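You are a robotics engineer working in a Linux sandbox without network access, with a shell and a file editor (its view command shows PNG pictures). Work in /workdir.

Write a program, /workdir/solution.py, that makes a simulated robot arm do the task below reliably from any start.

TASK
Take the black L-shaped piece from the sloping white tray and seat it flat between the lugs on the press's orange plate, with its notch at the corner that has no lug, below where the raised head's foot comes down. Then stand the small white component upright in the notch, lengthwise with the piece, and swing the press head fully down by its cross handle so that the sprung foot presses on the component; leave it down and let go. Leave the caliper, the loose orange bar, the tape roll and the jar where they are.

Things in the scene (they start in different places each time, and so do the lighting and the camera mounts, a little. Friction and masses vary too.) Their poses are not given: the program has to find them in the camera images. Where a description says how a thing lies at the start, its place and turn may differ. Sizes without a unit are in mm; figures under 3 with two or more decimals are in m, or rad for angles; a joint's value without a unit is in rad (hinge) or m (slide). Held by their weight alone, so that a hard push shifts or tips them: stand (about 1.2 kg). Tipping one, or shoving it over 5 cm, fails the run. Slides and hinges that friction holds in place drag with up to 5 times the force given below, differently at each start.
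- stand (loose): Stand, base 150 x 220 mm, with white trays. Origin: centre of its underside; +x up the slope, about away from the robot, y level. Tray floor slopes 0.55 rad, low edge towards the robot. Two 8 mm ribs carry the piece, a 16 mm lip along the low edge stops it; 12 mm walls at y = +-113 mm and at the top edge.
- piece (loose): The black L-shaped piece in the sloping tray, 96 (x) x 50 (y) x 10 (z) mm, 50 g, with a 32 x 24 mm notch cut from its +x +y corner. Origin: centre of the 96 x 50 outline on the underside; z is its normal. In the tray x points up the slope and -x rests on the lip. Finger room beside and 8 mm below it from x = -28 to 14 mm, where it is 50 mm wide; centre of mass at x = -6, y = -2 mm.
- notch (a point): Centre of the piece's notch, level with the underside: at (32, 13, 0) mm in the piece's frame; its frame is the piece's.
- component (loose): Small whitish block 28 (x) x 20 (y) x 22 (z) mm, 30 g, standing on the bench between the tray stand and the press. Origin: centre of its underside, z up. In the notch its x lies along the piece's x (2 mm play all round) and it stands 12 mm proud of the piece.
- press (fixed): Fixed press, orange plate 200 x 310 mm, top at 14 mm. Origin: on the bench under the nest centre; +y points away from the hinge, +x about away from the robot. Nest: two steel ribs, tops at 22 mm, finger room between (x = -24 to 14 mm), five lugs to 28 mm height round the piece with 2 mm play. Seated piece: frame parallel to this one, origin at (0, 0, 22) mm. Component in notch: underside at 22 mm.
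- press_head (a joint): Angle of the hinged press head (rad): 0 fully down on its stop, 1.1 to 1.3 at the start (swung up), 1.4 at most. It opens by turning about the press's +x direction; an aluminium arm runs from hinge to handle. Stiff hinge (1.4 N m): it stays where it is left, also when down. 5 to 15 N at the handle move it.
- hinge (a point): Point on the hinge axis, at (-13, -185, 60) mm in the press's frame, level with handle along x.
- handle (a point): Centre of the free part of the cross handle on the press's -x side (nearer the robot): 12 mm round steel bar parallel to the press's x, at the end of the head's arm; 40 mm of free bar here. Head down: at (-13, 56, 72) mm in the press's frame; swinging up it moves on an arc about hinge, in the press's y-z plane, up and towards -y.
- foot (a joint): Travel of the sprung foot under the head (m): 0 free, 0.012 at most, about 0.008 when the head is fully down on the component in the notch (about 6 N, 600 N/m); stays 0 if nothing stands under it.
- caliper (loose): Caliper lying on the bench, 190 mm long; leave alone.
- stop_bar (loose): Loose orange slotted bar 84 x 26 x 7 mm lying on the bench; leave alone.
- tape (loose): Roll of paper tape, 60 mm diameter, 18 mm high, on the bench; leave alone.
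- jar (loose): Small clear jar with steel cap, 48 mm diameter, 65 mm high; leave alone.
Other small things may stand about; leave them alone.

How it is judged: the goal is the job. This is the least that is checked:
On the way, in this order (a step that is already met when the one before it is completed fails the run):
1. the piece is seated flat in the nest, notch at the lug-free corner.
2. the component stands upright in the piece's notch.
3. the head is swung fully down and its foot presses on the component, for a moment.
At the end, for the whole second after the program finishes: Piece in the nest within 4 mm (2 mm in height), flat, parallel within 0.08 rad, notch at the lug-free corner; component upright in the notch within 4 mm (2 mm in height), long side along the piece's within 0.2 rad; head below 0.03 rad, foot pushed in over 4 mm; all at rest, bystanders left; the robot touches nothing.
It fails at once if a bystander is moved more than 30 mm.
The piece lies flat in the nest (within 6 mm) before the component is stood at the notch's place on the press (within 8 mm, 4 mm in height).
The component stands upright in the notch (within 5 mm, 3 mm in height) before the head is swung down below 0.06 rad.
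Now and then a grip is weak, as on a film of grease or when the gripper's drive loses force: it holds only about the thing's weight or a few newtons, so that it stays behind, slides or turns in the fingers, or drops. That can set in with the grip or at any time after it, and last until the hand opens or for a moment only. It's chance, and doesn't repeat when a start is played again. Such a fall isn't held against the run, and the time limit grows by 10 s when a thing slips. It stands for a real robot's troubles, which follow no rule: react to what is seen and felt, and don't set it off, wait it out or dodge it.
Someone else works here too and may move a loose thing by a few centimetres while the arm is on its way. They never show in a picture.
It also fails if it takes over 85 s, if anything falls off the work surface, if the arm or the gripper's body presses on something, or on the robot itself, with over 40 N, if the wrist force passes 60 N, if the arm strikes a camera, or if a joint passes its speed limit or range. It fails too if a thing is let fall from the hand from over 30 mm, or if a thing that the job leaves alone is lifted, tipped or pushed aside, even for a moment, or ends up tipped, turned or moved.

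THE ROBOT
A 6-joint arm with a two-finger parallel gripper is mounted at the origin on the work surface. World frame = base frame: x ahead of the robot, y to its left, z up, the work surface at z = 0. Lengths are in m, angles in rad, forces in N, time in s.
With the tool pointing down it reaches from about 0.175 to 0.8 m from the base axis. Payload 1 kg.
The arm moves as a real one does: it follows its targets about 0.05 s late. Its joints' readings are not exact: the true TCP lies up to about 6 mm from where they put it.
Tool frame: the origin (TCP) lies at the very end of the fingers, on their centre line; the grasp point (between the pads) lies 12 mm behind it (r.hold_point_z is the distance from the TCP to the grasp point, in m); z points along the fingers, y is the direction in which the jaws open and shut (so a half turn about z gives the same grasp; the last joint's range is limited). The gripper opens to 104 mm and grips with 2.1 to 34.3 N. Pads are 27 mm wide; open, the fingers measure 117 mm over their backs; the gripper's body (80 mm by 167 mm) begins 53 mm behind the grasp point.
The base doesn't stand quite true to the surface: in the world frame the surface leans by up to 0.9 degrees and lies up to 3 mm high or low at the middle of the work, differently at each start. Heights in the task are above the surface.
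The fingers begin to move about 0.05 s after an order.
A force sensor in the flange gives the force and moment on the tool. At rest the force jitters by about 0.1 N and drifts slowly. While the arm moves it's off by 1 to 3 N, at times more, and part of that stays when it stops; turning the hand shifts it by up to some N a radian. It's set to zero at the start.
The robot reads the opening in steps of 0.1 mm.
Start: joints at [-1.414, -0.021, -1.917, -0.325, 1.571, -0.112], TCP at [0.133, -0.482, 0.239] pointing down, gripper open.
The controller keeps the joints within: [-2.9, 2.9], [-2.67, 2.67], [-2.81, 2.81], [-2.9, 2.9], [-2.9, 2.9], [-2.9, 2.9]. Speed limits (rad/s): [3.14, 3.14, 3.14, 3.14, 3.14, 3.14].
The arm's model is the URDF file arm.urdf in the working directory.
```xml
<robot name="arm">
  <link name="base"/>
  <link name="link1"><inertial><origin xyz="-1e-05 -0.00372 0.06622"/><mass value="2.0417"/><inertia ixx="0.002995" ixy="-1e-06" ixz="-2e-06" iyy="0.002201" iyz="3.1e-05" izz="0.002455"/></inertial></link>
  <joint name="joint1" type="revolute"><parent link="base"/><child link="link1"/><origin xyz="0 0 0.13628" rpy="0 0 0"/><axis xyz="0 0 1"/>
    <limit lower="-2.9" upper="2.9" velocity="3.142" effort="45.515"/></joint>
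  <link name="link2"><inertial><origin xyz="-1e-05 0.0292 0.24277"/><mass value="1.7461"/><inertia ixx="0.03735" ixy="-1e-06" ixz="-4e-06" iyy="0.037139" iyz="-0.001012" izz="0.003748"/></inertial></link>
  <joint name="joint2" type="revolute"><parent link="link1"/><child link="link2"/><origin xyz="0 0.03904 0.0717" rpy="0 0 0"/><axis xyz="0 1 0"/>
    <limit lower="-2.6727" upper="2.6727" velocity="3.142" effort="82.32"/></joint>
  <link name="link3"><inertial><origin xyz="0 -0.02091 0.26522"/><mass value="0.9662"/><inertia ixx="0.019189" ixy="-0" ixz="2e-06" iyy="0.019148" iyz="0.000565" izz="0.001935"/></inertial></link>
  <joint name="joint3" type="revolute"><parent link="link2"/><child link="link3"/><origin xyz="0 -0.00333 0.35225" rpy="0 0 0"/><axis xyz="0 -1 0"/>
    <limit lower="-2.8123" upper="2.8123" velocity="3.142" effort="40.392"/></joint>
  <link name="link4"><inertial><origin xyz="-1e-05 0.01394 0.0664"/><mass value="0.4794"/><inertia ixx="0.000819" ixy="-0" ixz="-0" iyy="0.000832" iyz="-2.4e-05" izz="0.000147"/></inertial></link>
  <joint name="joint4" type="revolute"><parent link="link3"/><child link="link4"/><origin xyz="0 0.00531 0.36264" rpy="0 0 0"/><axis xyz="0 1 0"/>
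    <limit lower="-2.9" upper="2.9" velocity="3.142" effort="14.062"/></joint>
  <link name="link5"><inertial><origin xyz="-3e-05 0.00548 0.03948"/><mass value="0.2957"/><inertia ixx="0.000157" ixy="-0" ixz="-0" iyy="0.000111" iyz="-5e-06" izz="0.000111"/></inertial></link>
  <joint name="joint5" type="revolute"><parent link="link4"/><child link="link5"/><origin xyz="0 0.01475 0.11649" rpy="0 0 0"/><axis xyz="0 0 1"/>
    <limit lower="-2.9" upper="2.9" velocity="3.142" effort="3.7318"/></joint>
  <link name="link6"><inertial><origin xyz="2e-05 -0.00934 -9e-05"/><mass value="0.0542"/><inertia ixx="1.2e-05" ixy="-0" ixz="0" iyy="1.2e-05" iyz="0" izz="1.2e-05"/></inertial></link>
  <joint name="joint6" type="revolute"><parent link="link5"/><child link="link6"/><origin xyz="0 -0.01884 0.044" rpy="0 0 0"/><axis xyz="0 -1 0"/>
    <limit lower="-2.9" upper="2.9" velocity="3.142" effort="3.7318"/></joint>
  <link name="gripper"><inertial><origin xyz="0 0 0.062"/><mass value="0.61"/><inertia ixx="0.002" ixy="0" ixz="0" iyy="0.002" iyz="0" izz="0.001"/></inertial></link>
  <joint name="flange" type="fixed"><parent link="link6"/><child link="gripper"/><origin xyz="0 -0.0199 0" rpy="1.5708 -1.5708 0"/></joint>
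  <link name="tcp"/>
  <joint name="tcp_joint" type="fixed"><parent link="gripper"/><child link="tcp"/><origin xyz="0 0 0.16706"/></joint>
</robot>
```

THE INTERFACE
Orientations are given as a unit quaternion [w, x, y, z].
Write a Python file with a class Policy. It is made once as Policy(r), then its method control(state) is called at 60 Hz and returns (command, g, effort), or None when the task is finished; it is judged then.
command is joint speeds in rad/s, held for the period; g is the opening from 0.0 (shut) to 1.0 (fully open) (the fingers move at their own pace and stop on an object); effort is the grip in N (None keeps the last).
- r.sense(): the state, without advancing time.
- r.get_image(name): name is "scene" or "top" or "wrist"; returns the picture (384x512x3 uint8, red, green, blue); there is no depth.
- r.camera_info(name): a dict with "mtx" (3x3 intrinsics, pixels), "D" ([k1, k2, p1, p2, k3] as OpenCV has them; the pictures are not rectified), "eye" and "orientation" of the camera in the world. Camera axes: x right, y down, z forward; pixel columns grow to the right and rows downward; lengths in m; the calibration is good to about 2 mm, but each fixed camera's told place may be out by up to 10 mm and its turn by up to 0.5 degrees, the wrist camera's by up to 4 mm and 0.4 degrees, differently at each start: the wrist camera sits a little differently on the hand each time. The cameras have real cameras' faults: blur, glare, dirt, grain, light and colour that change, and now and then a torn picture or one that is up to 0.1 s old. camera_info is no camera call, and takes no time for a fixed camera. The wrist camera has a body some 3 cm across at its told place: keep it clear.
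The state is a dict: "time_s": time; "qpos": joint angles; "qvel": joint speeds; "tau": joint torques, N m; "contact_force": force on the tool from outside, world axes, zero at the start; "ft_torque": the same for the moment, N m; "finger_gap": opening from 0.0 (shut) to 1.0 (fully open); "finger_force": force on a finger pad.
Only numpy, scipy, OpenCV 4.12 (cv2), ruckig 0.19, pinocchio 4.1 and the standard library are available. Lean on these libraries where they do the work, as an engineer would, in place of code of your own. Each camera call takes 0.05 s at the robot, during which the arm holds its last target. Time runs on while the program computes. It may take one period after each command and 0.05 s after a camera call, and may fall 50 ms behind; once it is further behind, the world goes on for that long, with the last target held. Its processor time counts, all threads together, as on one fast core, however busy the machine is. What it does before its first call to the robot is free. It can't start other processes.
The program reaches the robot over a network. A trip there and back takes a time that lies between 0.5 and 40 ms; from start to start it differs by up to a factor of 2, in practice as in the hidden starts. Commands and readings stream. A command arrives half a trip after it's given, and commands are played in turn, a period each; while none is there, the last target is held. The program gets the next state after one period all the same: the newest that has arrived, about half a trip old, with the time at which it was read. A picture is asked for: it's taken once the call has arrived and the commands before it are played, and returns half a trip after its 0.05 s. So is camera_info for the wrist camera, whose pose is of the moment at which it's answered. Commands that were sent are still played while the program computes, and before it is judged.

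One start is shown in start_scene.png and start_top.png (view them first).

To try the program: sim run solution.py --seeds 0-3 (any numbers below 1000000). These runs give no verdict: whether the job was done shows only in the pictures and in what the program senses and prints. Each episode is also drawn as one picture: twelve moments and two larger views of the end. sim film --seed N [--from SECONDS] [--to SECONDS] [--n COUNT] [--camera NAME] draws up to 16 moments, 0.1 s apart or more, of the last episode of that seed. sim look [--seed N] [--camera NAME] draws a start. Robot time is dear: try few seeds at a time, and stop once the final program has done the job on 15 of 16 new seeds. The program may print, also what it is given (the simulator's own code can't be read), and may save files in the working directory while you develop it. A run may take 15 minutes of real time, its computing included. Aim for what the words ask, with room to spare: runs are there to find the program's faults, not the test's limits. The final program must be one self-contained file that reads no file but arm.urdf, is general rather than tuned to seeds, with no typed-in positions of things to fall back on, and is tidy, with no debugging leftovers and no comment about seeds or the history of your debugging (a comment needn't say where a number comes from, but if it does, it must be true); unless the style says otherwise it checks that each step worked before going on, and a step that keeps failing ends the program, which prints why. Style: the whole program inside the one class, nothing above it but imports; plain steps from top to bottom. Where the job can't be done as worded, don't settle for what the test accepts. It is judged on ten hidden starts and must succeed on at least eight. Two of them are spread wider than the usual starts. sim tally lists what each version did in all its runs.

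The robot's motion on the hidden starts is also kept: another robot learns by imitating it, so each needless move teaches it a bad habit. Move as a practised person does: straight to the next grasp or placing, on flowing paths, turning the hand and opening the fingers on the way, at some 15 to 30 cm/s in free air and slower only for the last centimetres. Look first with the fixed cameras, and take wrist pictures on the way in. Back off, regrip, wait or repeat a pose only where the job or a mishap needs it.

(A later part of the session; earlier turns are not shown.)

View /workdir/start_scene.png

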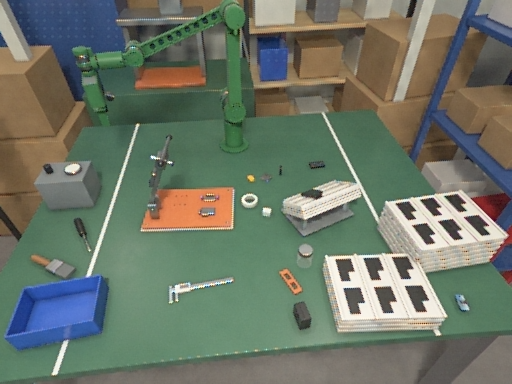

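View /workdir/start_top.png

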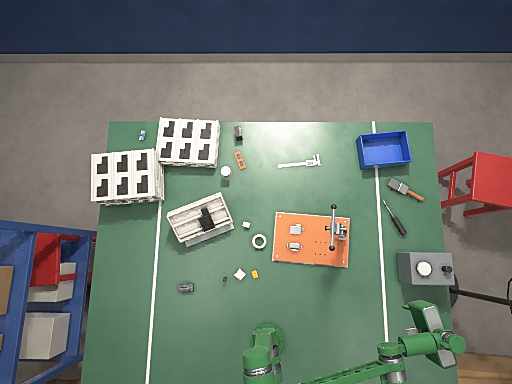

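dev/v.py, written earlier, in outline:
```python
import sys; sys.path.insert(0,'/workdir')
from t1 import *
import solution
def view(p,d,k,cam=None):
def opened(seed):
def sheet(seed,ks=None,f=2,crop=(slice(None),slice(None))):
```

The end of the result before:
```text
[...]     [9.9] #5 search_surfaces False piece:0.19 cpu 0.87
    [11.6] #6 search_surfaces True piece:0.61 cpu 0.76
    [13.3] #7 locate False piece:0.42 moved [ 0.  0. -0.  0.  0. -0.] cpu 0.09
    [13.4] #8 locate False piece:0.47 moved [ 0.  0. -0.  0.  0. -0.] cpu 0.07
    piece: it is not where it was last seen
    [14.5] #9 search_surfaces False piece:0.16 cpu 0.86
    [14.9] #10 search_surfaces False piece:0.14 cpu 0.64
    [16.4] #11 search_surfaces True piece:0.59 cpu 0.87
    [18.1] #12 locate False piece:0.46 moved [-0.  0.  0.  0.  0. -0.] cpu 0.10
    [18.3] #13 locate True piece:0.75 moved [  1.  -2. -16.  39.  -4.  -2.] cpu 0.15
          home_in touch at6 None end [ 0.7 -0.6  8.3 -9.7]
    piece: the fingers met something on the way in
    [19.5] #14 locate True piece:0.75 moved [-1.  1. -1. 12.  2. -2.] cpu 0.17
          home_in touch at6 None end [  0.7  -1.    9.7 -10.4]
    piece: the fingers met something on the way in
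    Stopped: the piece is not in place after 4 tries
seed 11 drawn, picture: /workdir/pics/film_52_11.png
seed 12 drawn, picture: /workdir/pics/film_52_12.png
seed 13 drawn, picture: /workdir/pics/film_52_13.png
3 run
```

```bash
cd /workdir && python3 - <<'E'
import sys; sys.path.insert(0,'dev')
from v import *
save('a',grid(sheet(11,[6,7,8,9],1)+sheet(12,[4,5,9,10],1)+sheet(13,[4,6,7,13],1),4))
E
```

View /workdir/dev/a.png

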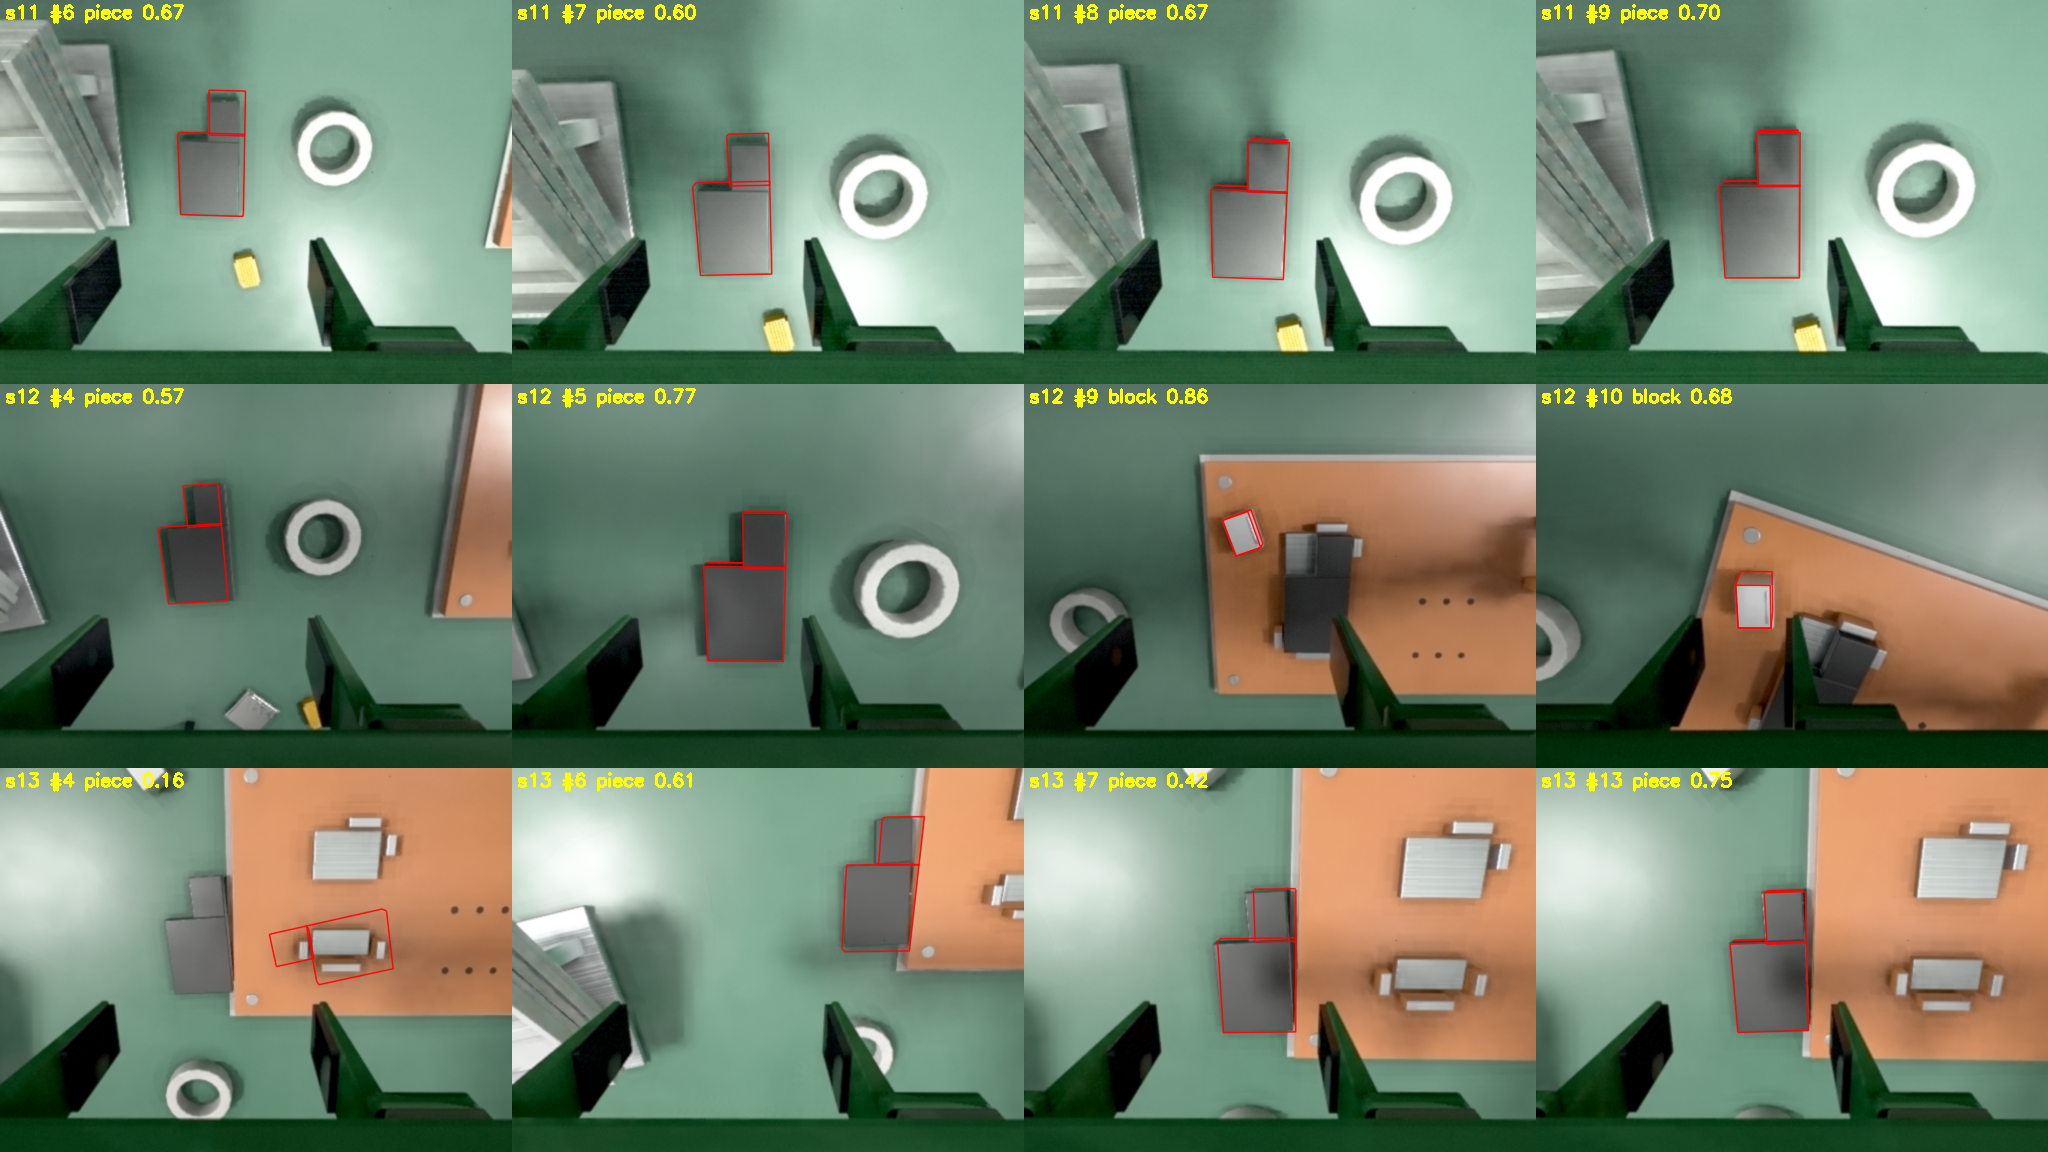

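```bash
cd /workdir && python3 - <<'E'
import sys; sys.path.insert(0,'dev')
from v import *
np.set_printoptions(suppress=True,linewidth=200)
for s in (11,12,13):
    p,d=opened(s); L=d['log']
    for k in range(5,len(d['pics'])):
        f=[x for x in d['fits'] if x['k']==k and x.get('name') in('piece','block')]
        if f:
            b=max(f,key=lambda x:x['q']); print(s,k,b['reader'],b['name'],round(b['q'],2),(p.coords(b['pose'])*1000).round(0),'hand',(p.coords(b['hand'])*1000).round(0))
    z=np.array([fk(q)[2,3] for q in L[:,7:13]]); i=[j for j in range(10,len(z)-10) if z[j]==z[j-10:j+10].min() and z[j]<.05]; print(np.c_[L[i,0],z[i]*1000].round(1).tolist(), 'press',(p.coords(p.press)*1000).round(0))
E
sim film --seed 11 --from 6.5 --to 13 --n 8 --camera scene; sim film --seed 13 --from 7.5 --to 21 --n 8 --camera scene
```

```text
11 5 locate piece 0.92 [ 346.  318.   84.  109. -553.    2.] hand [ 306.  303.  146.  107. -558.    7.]
11 6 search_surfaces piece 0.67 [372.  96.  19.  85.  -5.  -8.] hand [343.  79. 140. 109.  -1.   0.]
11 7 locate piece 0.6 [370. 100.  10. 113.  -7.  -9.] hand [367.  97.  87.  86.  -7.  -7.]
11 8 locate piece 0.67 [364. 100.   0.  77.  -9. -11.] hand [363. 100.  76. 111.  -7. -11.]
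11 9 locate piece 0.7 [364. 100.   1.  82. -11. -11.] hand [357. 101.  66.  78.  -7. -11.]
[[11.0, 13.5], [13.9, 8.9]] press [ 421. -241.    0.  107.   -0.    0.]
12 5 locate piece 0.77 [426. 161.  -0.  35.   2. -17.] hand [421. 169.  66.  45.  -2. -16.]
12 6 locate_in_hand piece 0.79 [ 469. -114.   52.   -8.   -4.    1.] hand [ 464. -114.   53.  -12.    0.   -2.]
12 7 check_placed piece 0.68 [ 464. -132.   25.  -20.  -21.  -13.] hand [ 458. -132.   23.  -19.   -9.  -21.]
12 8 locate block 0.99 [ 626.   35.    2. 2024.   19.  -16.] hand [  627.    35.    65. -1048.   -23.    10.]
12 9 search_surfaces block 0.86 [513. -76.  14. 318.  46.  -9.] hand [482. -81. 139. -15.   1.   1.]
12 10 locate block 0.68 [  515.   -75.    14. -2829.    47.     6.] hand [516. -75.  77. 319.  46. -10.]
12 11 locate block 0.7 [  515.   -75.    14. -2838.    49.     7.] hand [512. -76.  77. 313. -47.  -6.]
12 12 locate block 0.72 [  515.   -75.    15. -2845.    50.     9.] hand [512. -75.  77. 304. -48.  -7.]
[[11.6, 0.7], [11.9, 0.7], [12.1, 0.7], [15.8, 22.8], [18.7, 14.5], [19.1, 14.5], [24.7, 26.5], [25.1, 26.3], [27.1, 26.7], [27.5, 26.8], [27.7, 26.6], [29.6, 27.2]] press [ 464. -132.    1.  -16.  -21.  -14.]
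13 5 search_surfaces piece 0.19 [ 526. -102.  -11. 1897.   -3.   -1.] hand [532. -18. 140. -30.  -0.  -1.]
13 6 search_surfaces piece 0.61 [544.  13.  19. -18. -10.   4.] hand [493. 117. 141. -29.  -1.  -0.]
13 7 locate piece 0.42 [546.   8.   6.  -3. -11.   5.] hand [538.  12.  85. -17. -10.   3.]
13 8 locate piece 0.47 [550.   8.  13.  -4. -11.   5.] hand [538.  14.  85. -14. -10.   5.]
13 9 search_surfaces piece 0.16 [  523.   -80.    -3. -1560.    -1.     1.] hand [524.  13. 140. -29.  -1.  -0.]
13 10 search_surfaces piece 0.14 [ 522.  -95.   -6. 1936.   -4.   -7.] hand [524.  12. 140. -29.   0.  -1.]
13 11 search_surfaces piece 0.59 [544.  13.  19. -16. -12.  -2.] hand [493. 117. 140. -31.  -1.  -1.]
13 12 locate piece 0.46 [546.   8.   7. -12. -14.  -1.] hand [537.  13.  85. -16. -12.  -1.]
13 13 locate piece 0.75 [545.  10.   3.  22. -17.  -4.] hand [537.  15.  85. -13. -12.   0.]
13 14 locate piece 0.75 [544.  11.   2.  34. -15.  -6.] hand [539.   9.  13.  13. -20.  -7.]
[[19.2, 12.7], [19.7, 13.3]] press [ 580. -105.    0.  -28.    0.    0.]
picture: /workdir/pics/part_1_11.png
picture: /workdir/pics/part_2_13.png
```

```bash
cd /workdir && python3 - <<'E'
import sys; sys.path.insert(0,'dev')
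from v import *
trace(11,'b',9,17)
E
sim film --seed 11 --from 10.4 --to 16 --n 12 --camera wrist
```

View /workdir/dev/b.png

View /workdir/pics/part_1_11.png

```text
picture: /workdir/pics/part_3_11.png
```

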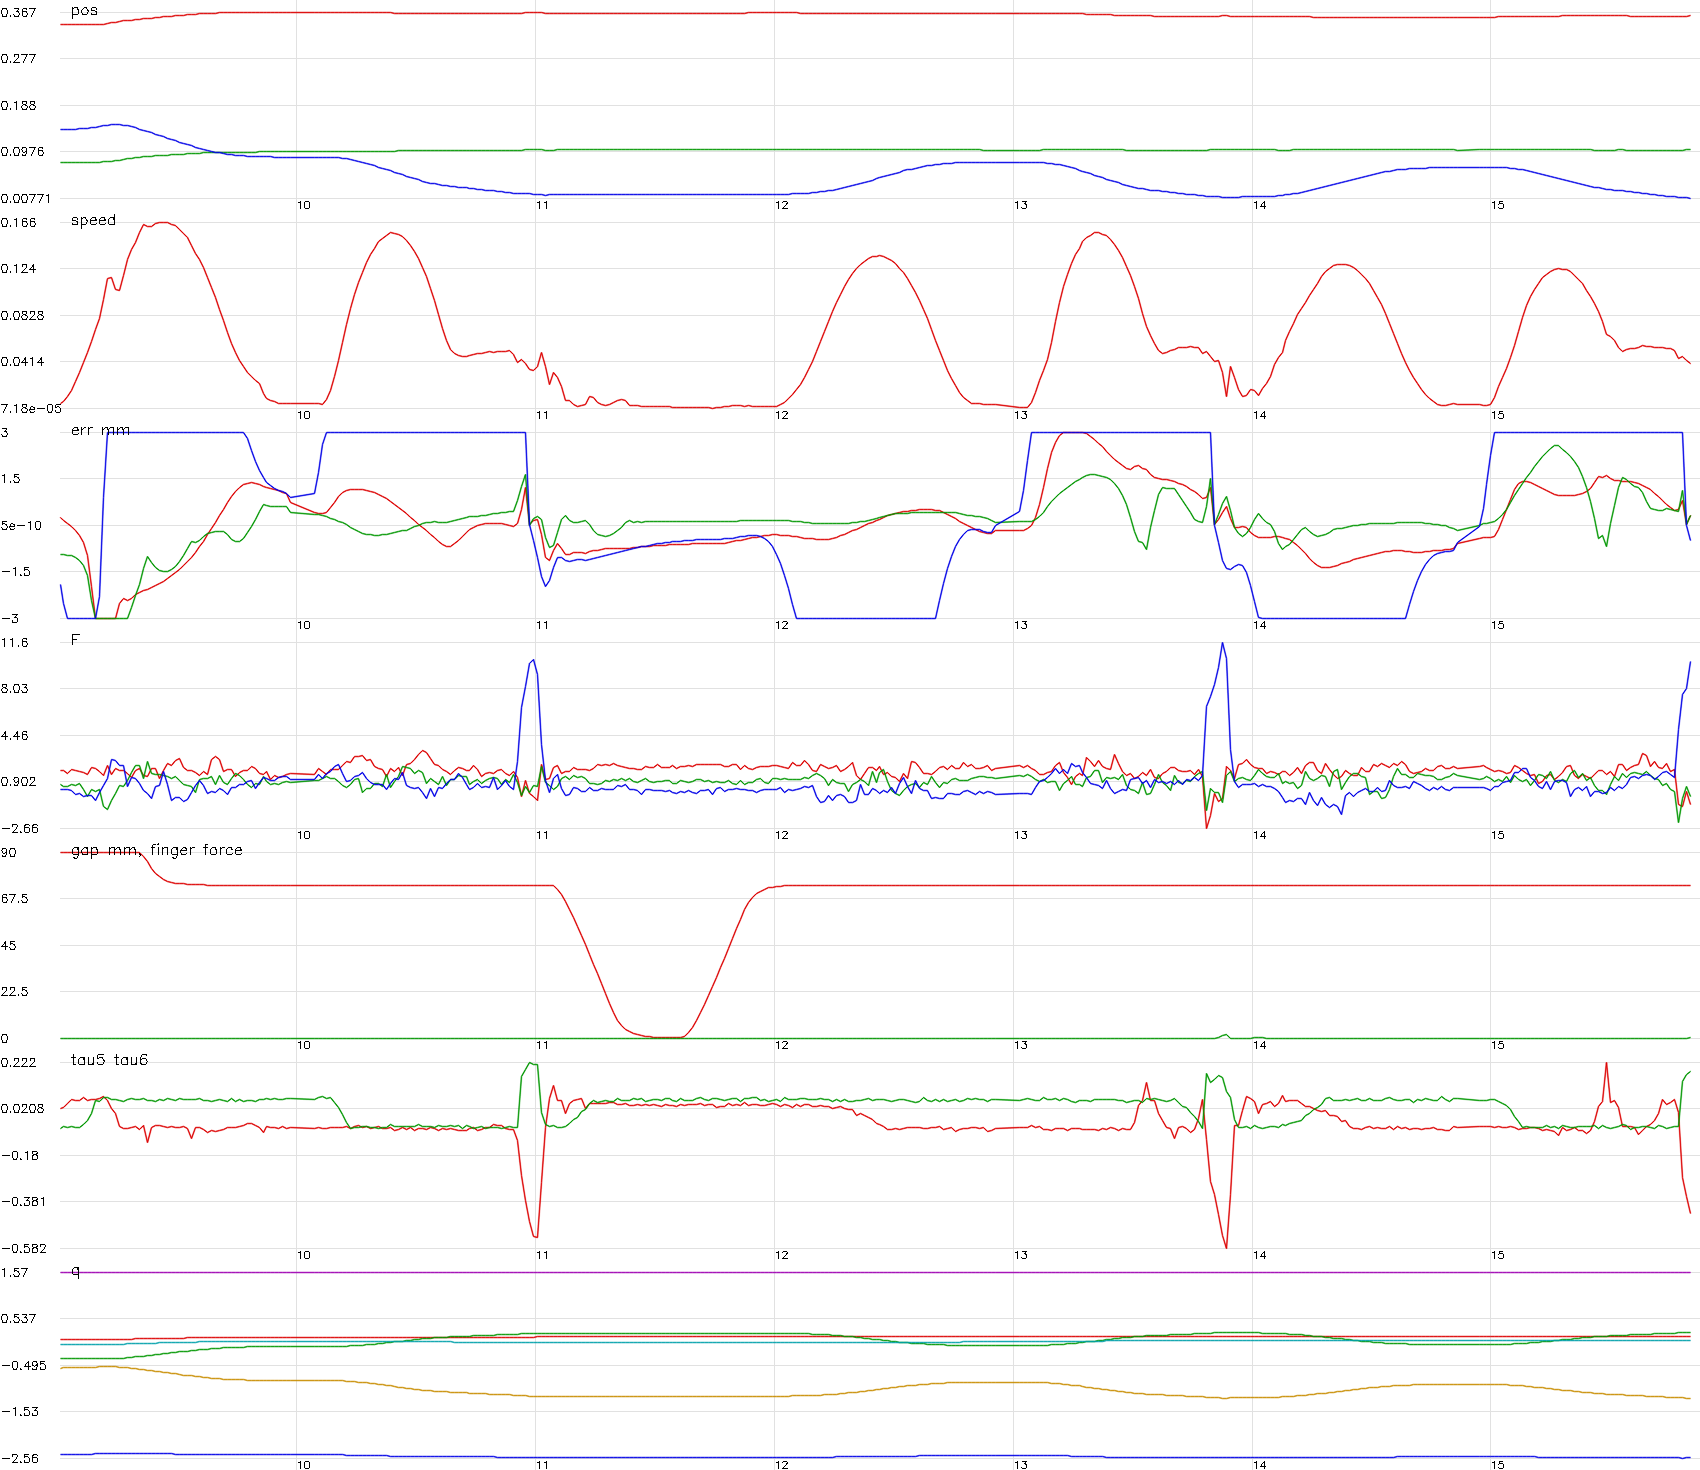

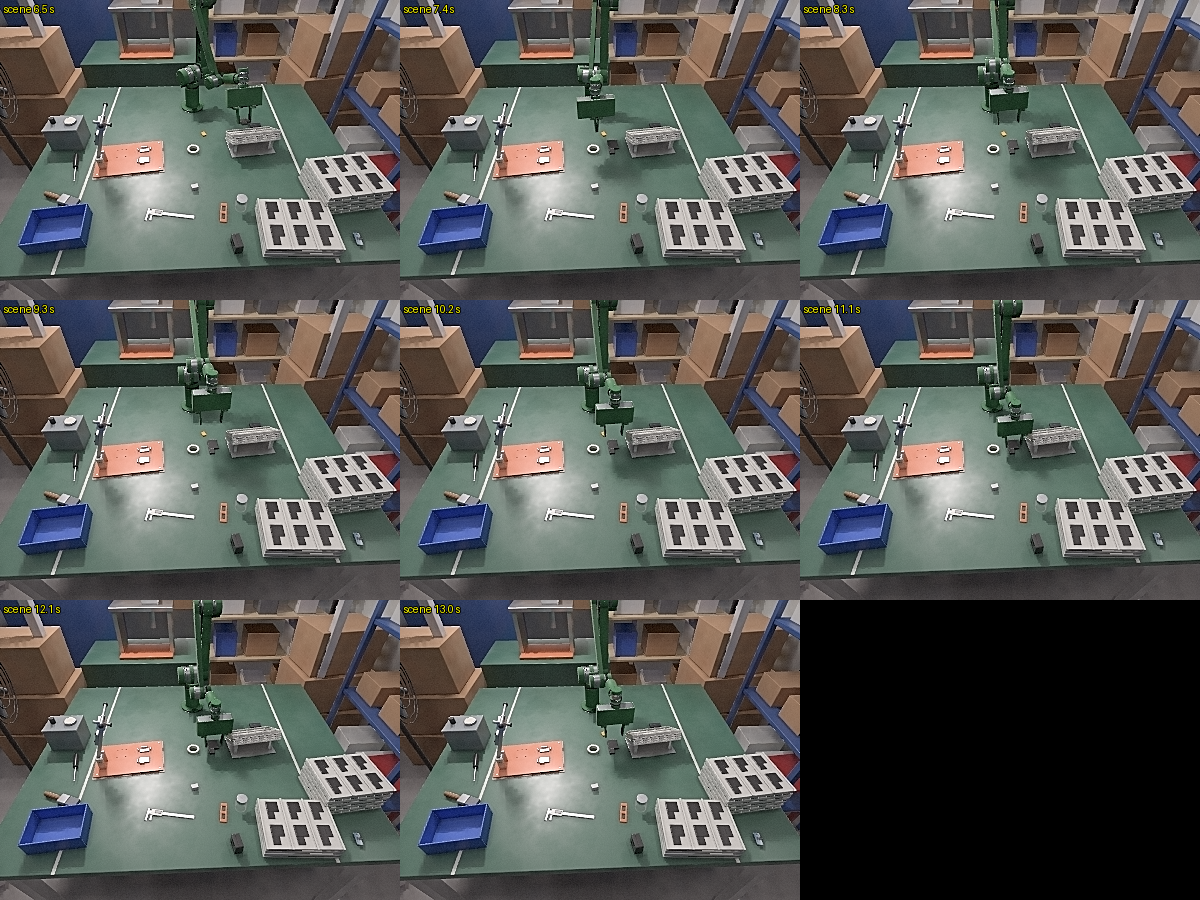

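```bash
cd /workdir && python3 - <<'E'
import sys; sys.path.insert(0,'dev')
from v import *
for s in range(17):
    if s in (10,11,12,13): continue
    L=load(f'r{s}')['log']; g=L[:,16]*104; f=L[:,17]
    w=(f>0.3)&(f<15); w=w&np.roll(w,3)&np.roll(w,6)
    print(s,L[w,0][[0,-1]].round(1) if w.any() else None, g[w][:1].round(1))
out=[]
for s,k in ((12,10),(12,11),(12,8),(14,6),(14,7),(14,8),(15,7),(15,9)):
    p,d=opened(s); v=view(p,d,k); f=max([x for x in d['fits'] if x['k']==k and x.get('name')=='block'],key=lambda x:x['q'])
    u=p.project(p.projector(v,f['pose']),np.array([[0,0,.011]]))[0].astype(int)
    out.append(cv2.resize(d['pics'][k][1][u[1]-50:u[1]+50,u[0]-50:u[0]+50],None,fx=4,fy=4,interpolation=cv2.INTER_CUBIC))
save('a',grid(out,4))
E
```

View /workdir/dev/a.png

```text
0 None []
1 None []
2 None []
3 [6.  6.2] [50.]
4 None []
5 None []
6 None []
7 None []
8 [15. 15.] [20.1]
9 None []
14 [12.8 15.6] [19.9]
15 [5.8 5.9] [50.2]
16 [23.7 23.8] [48.9]
```

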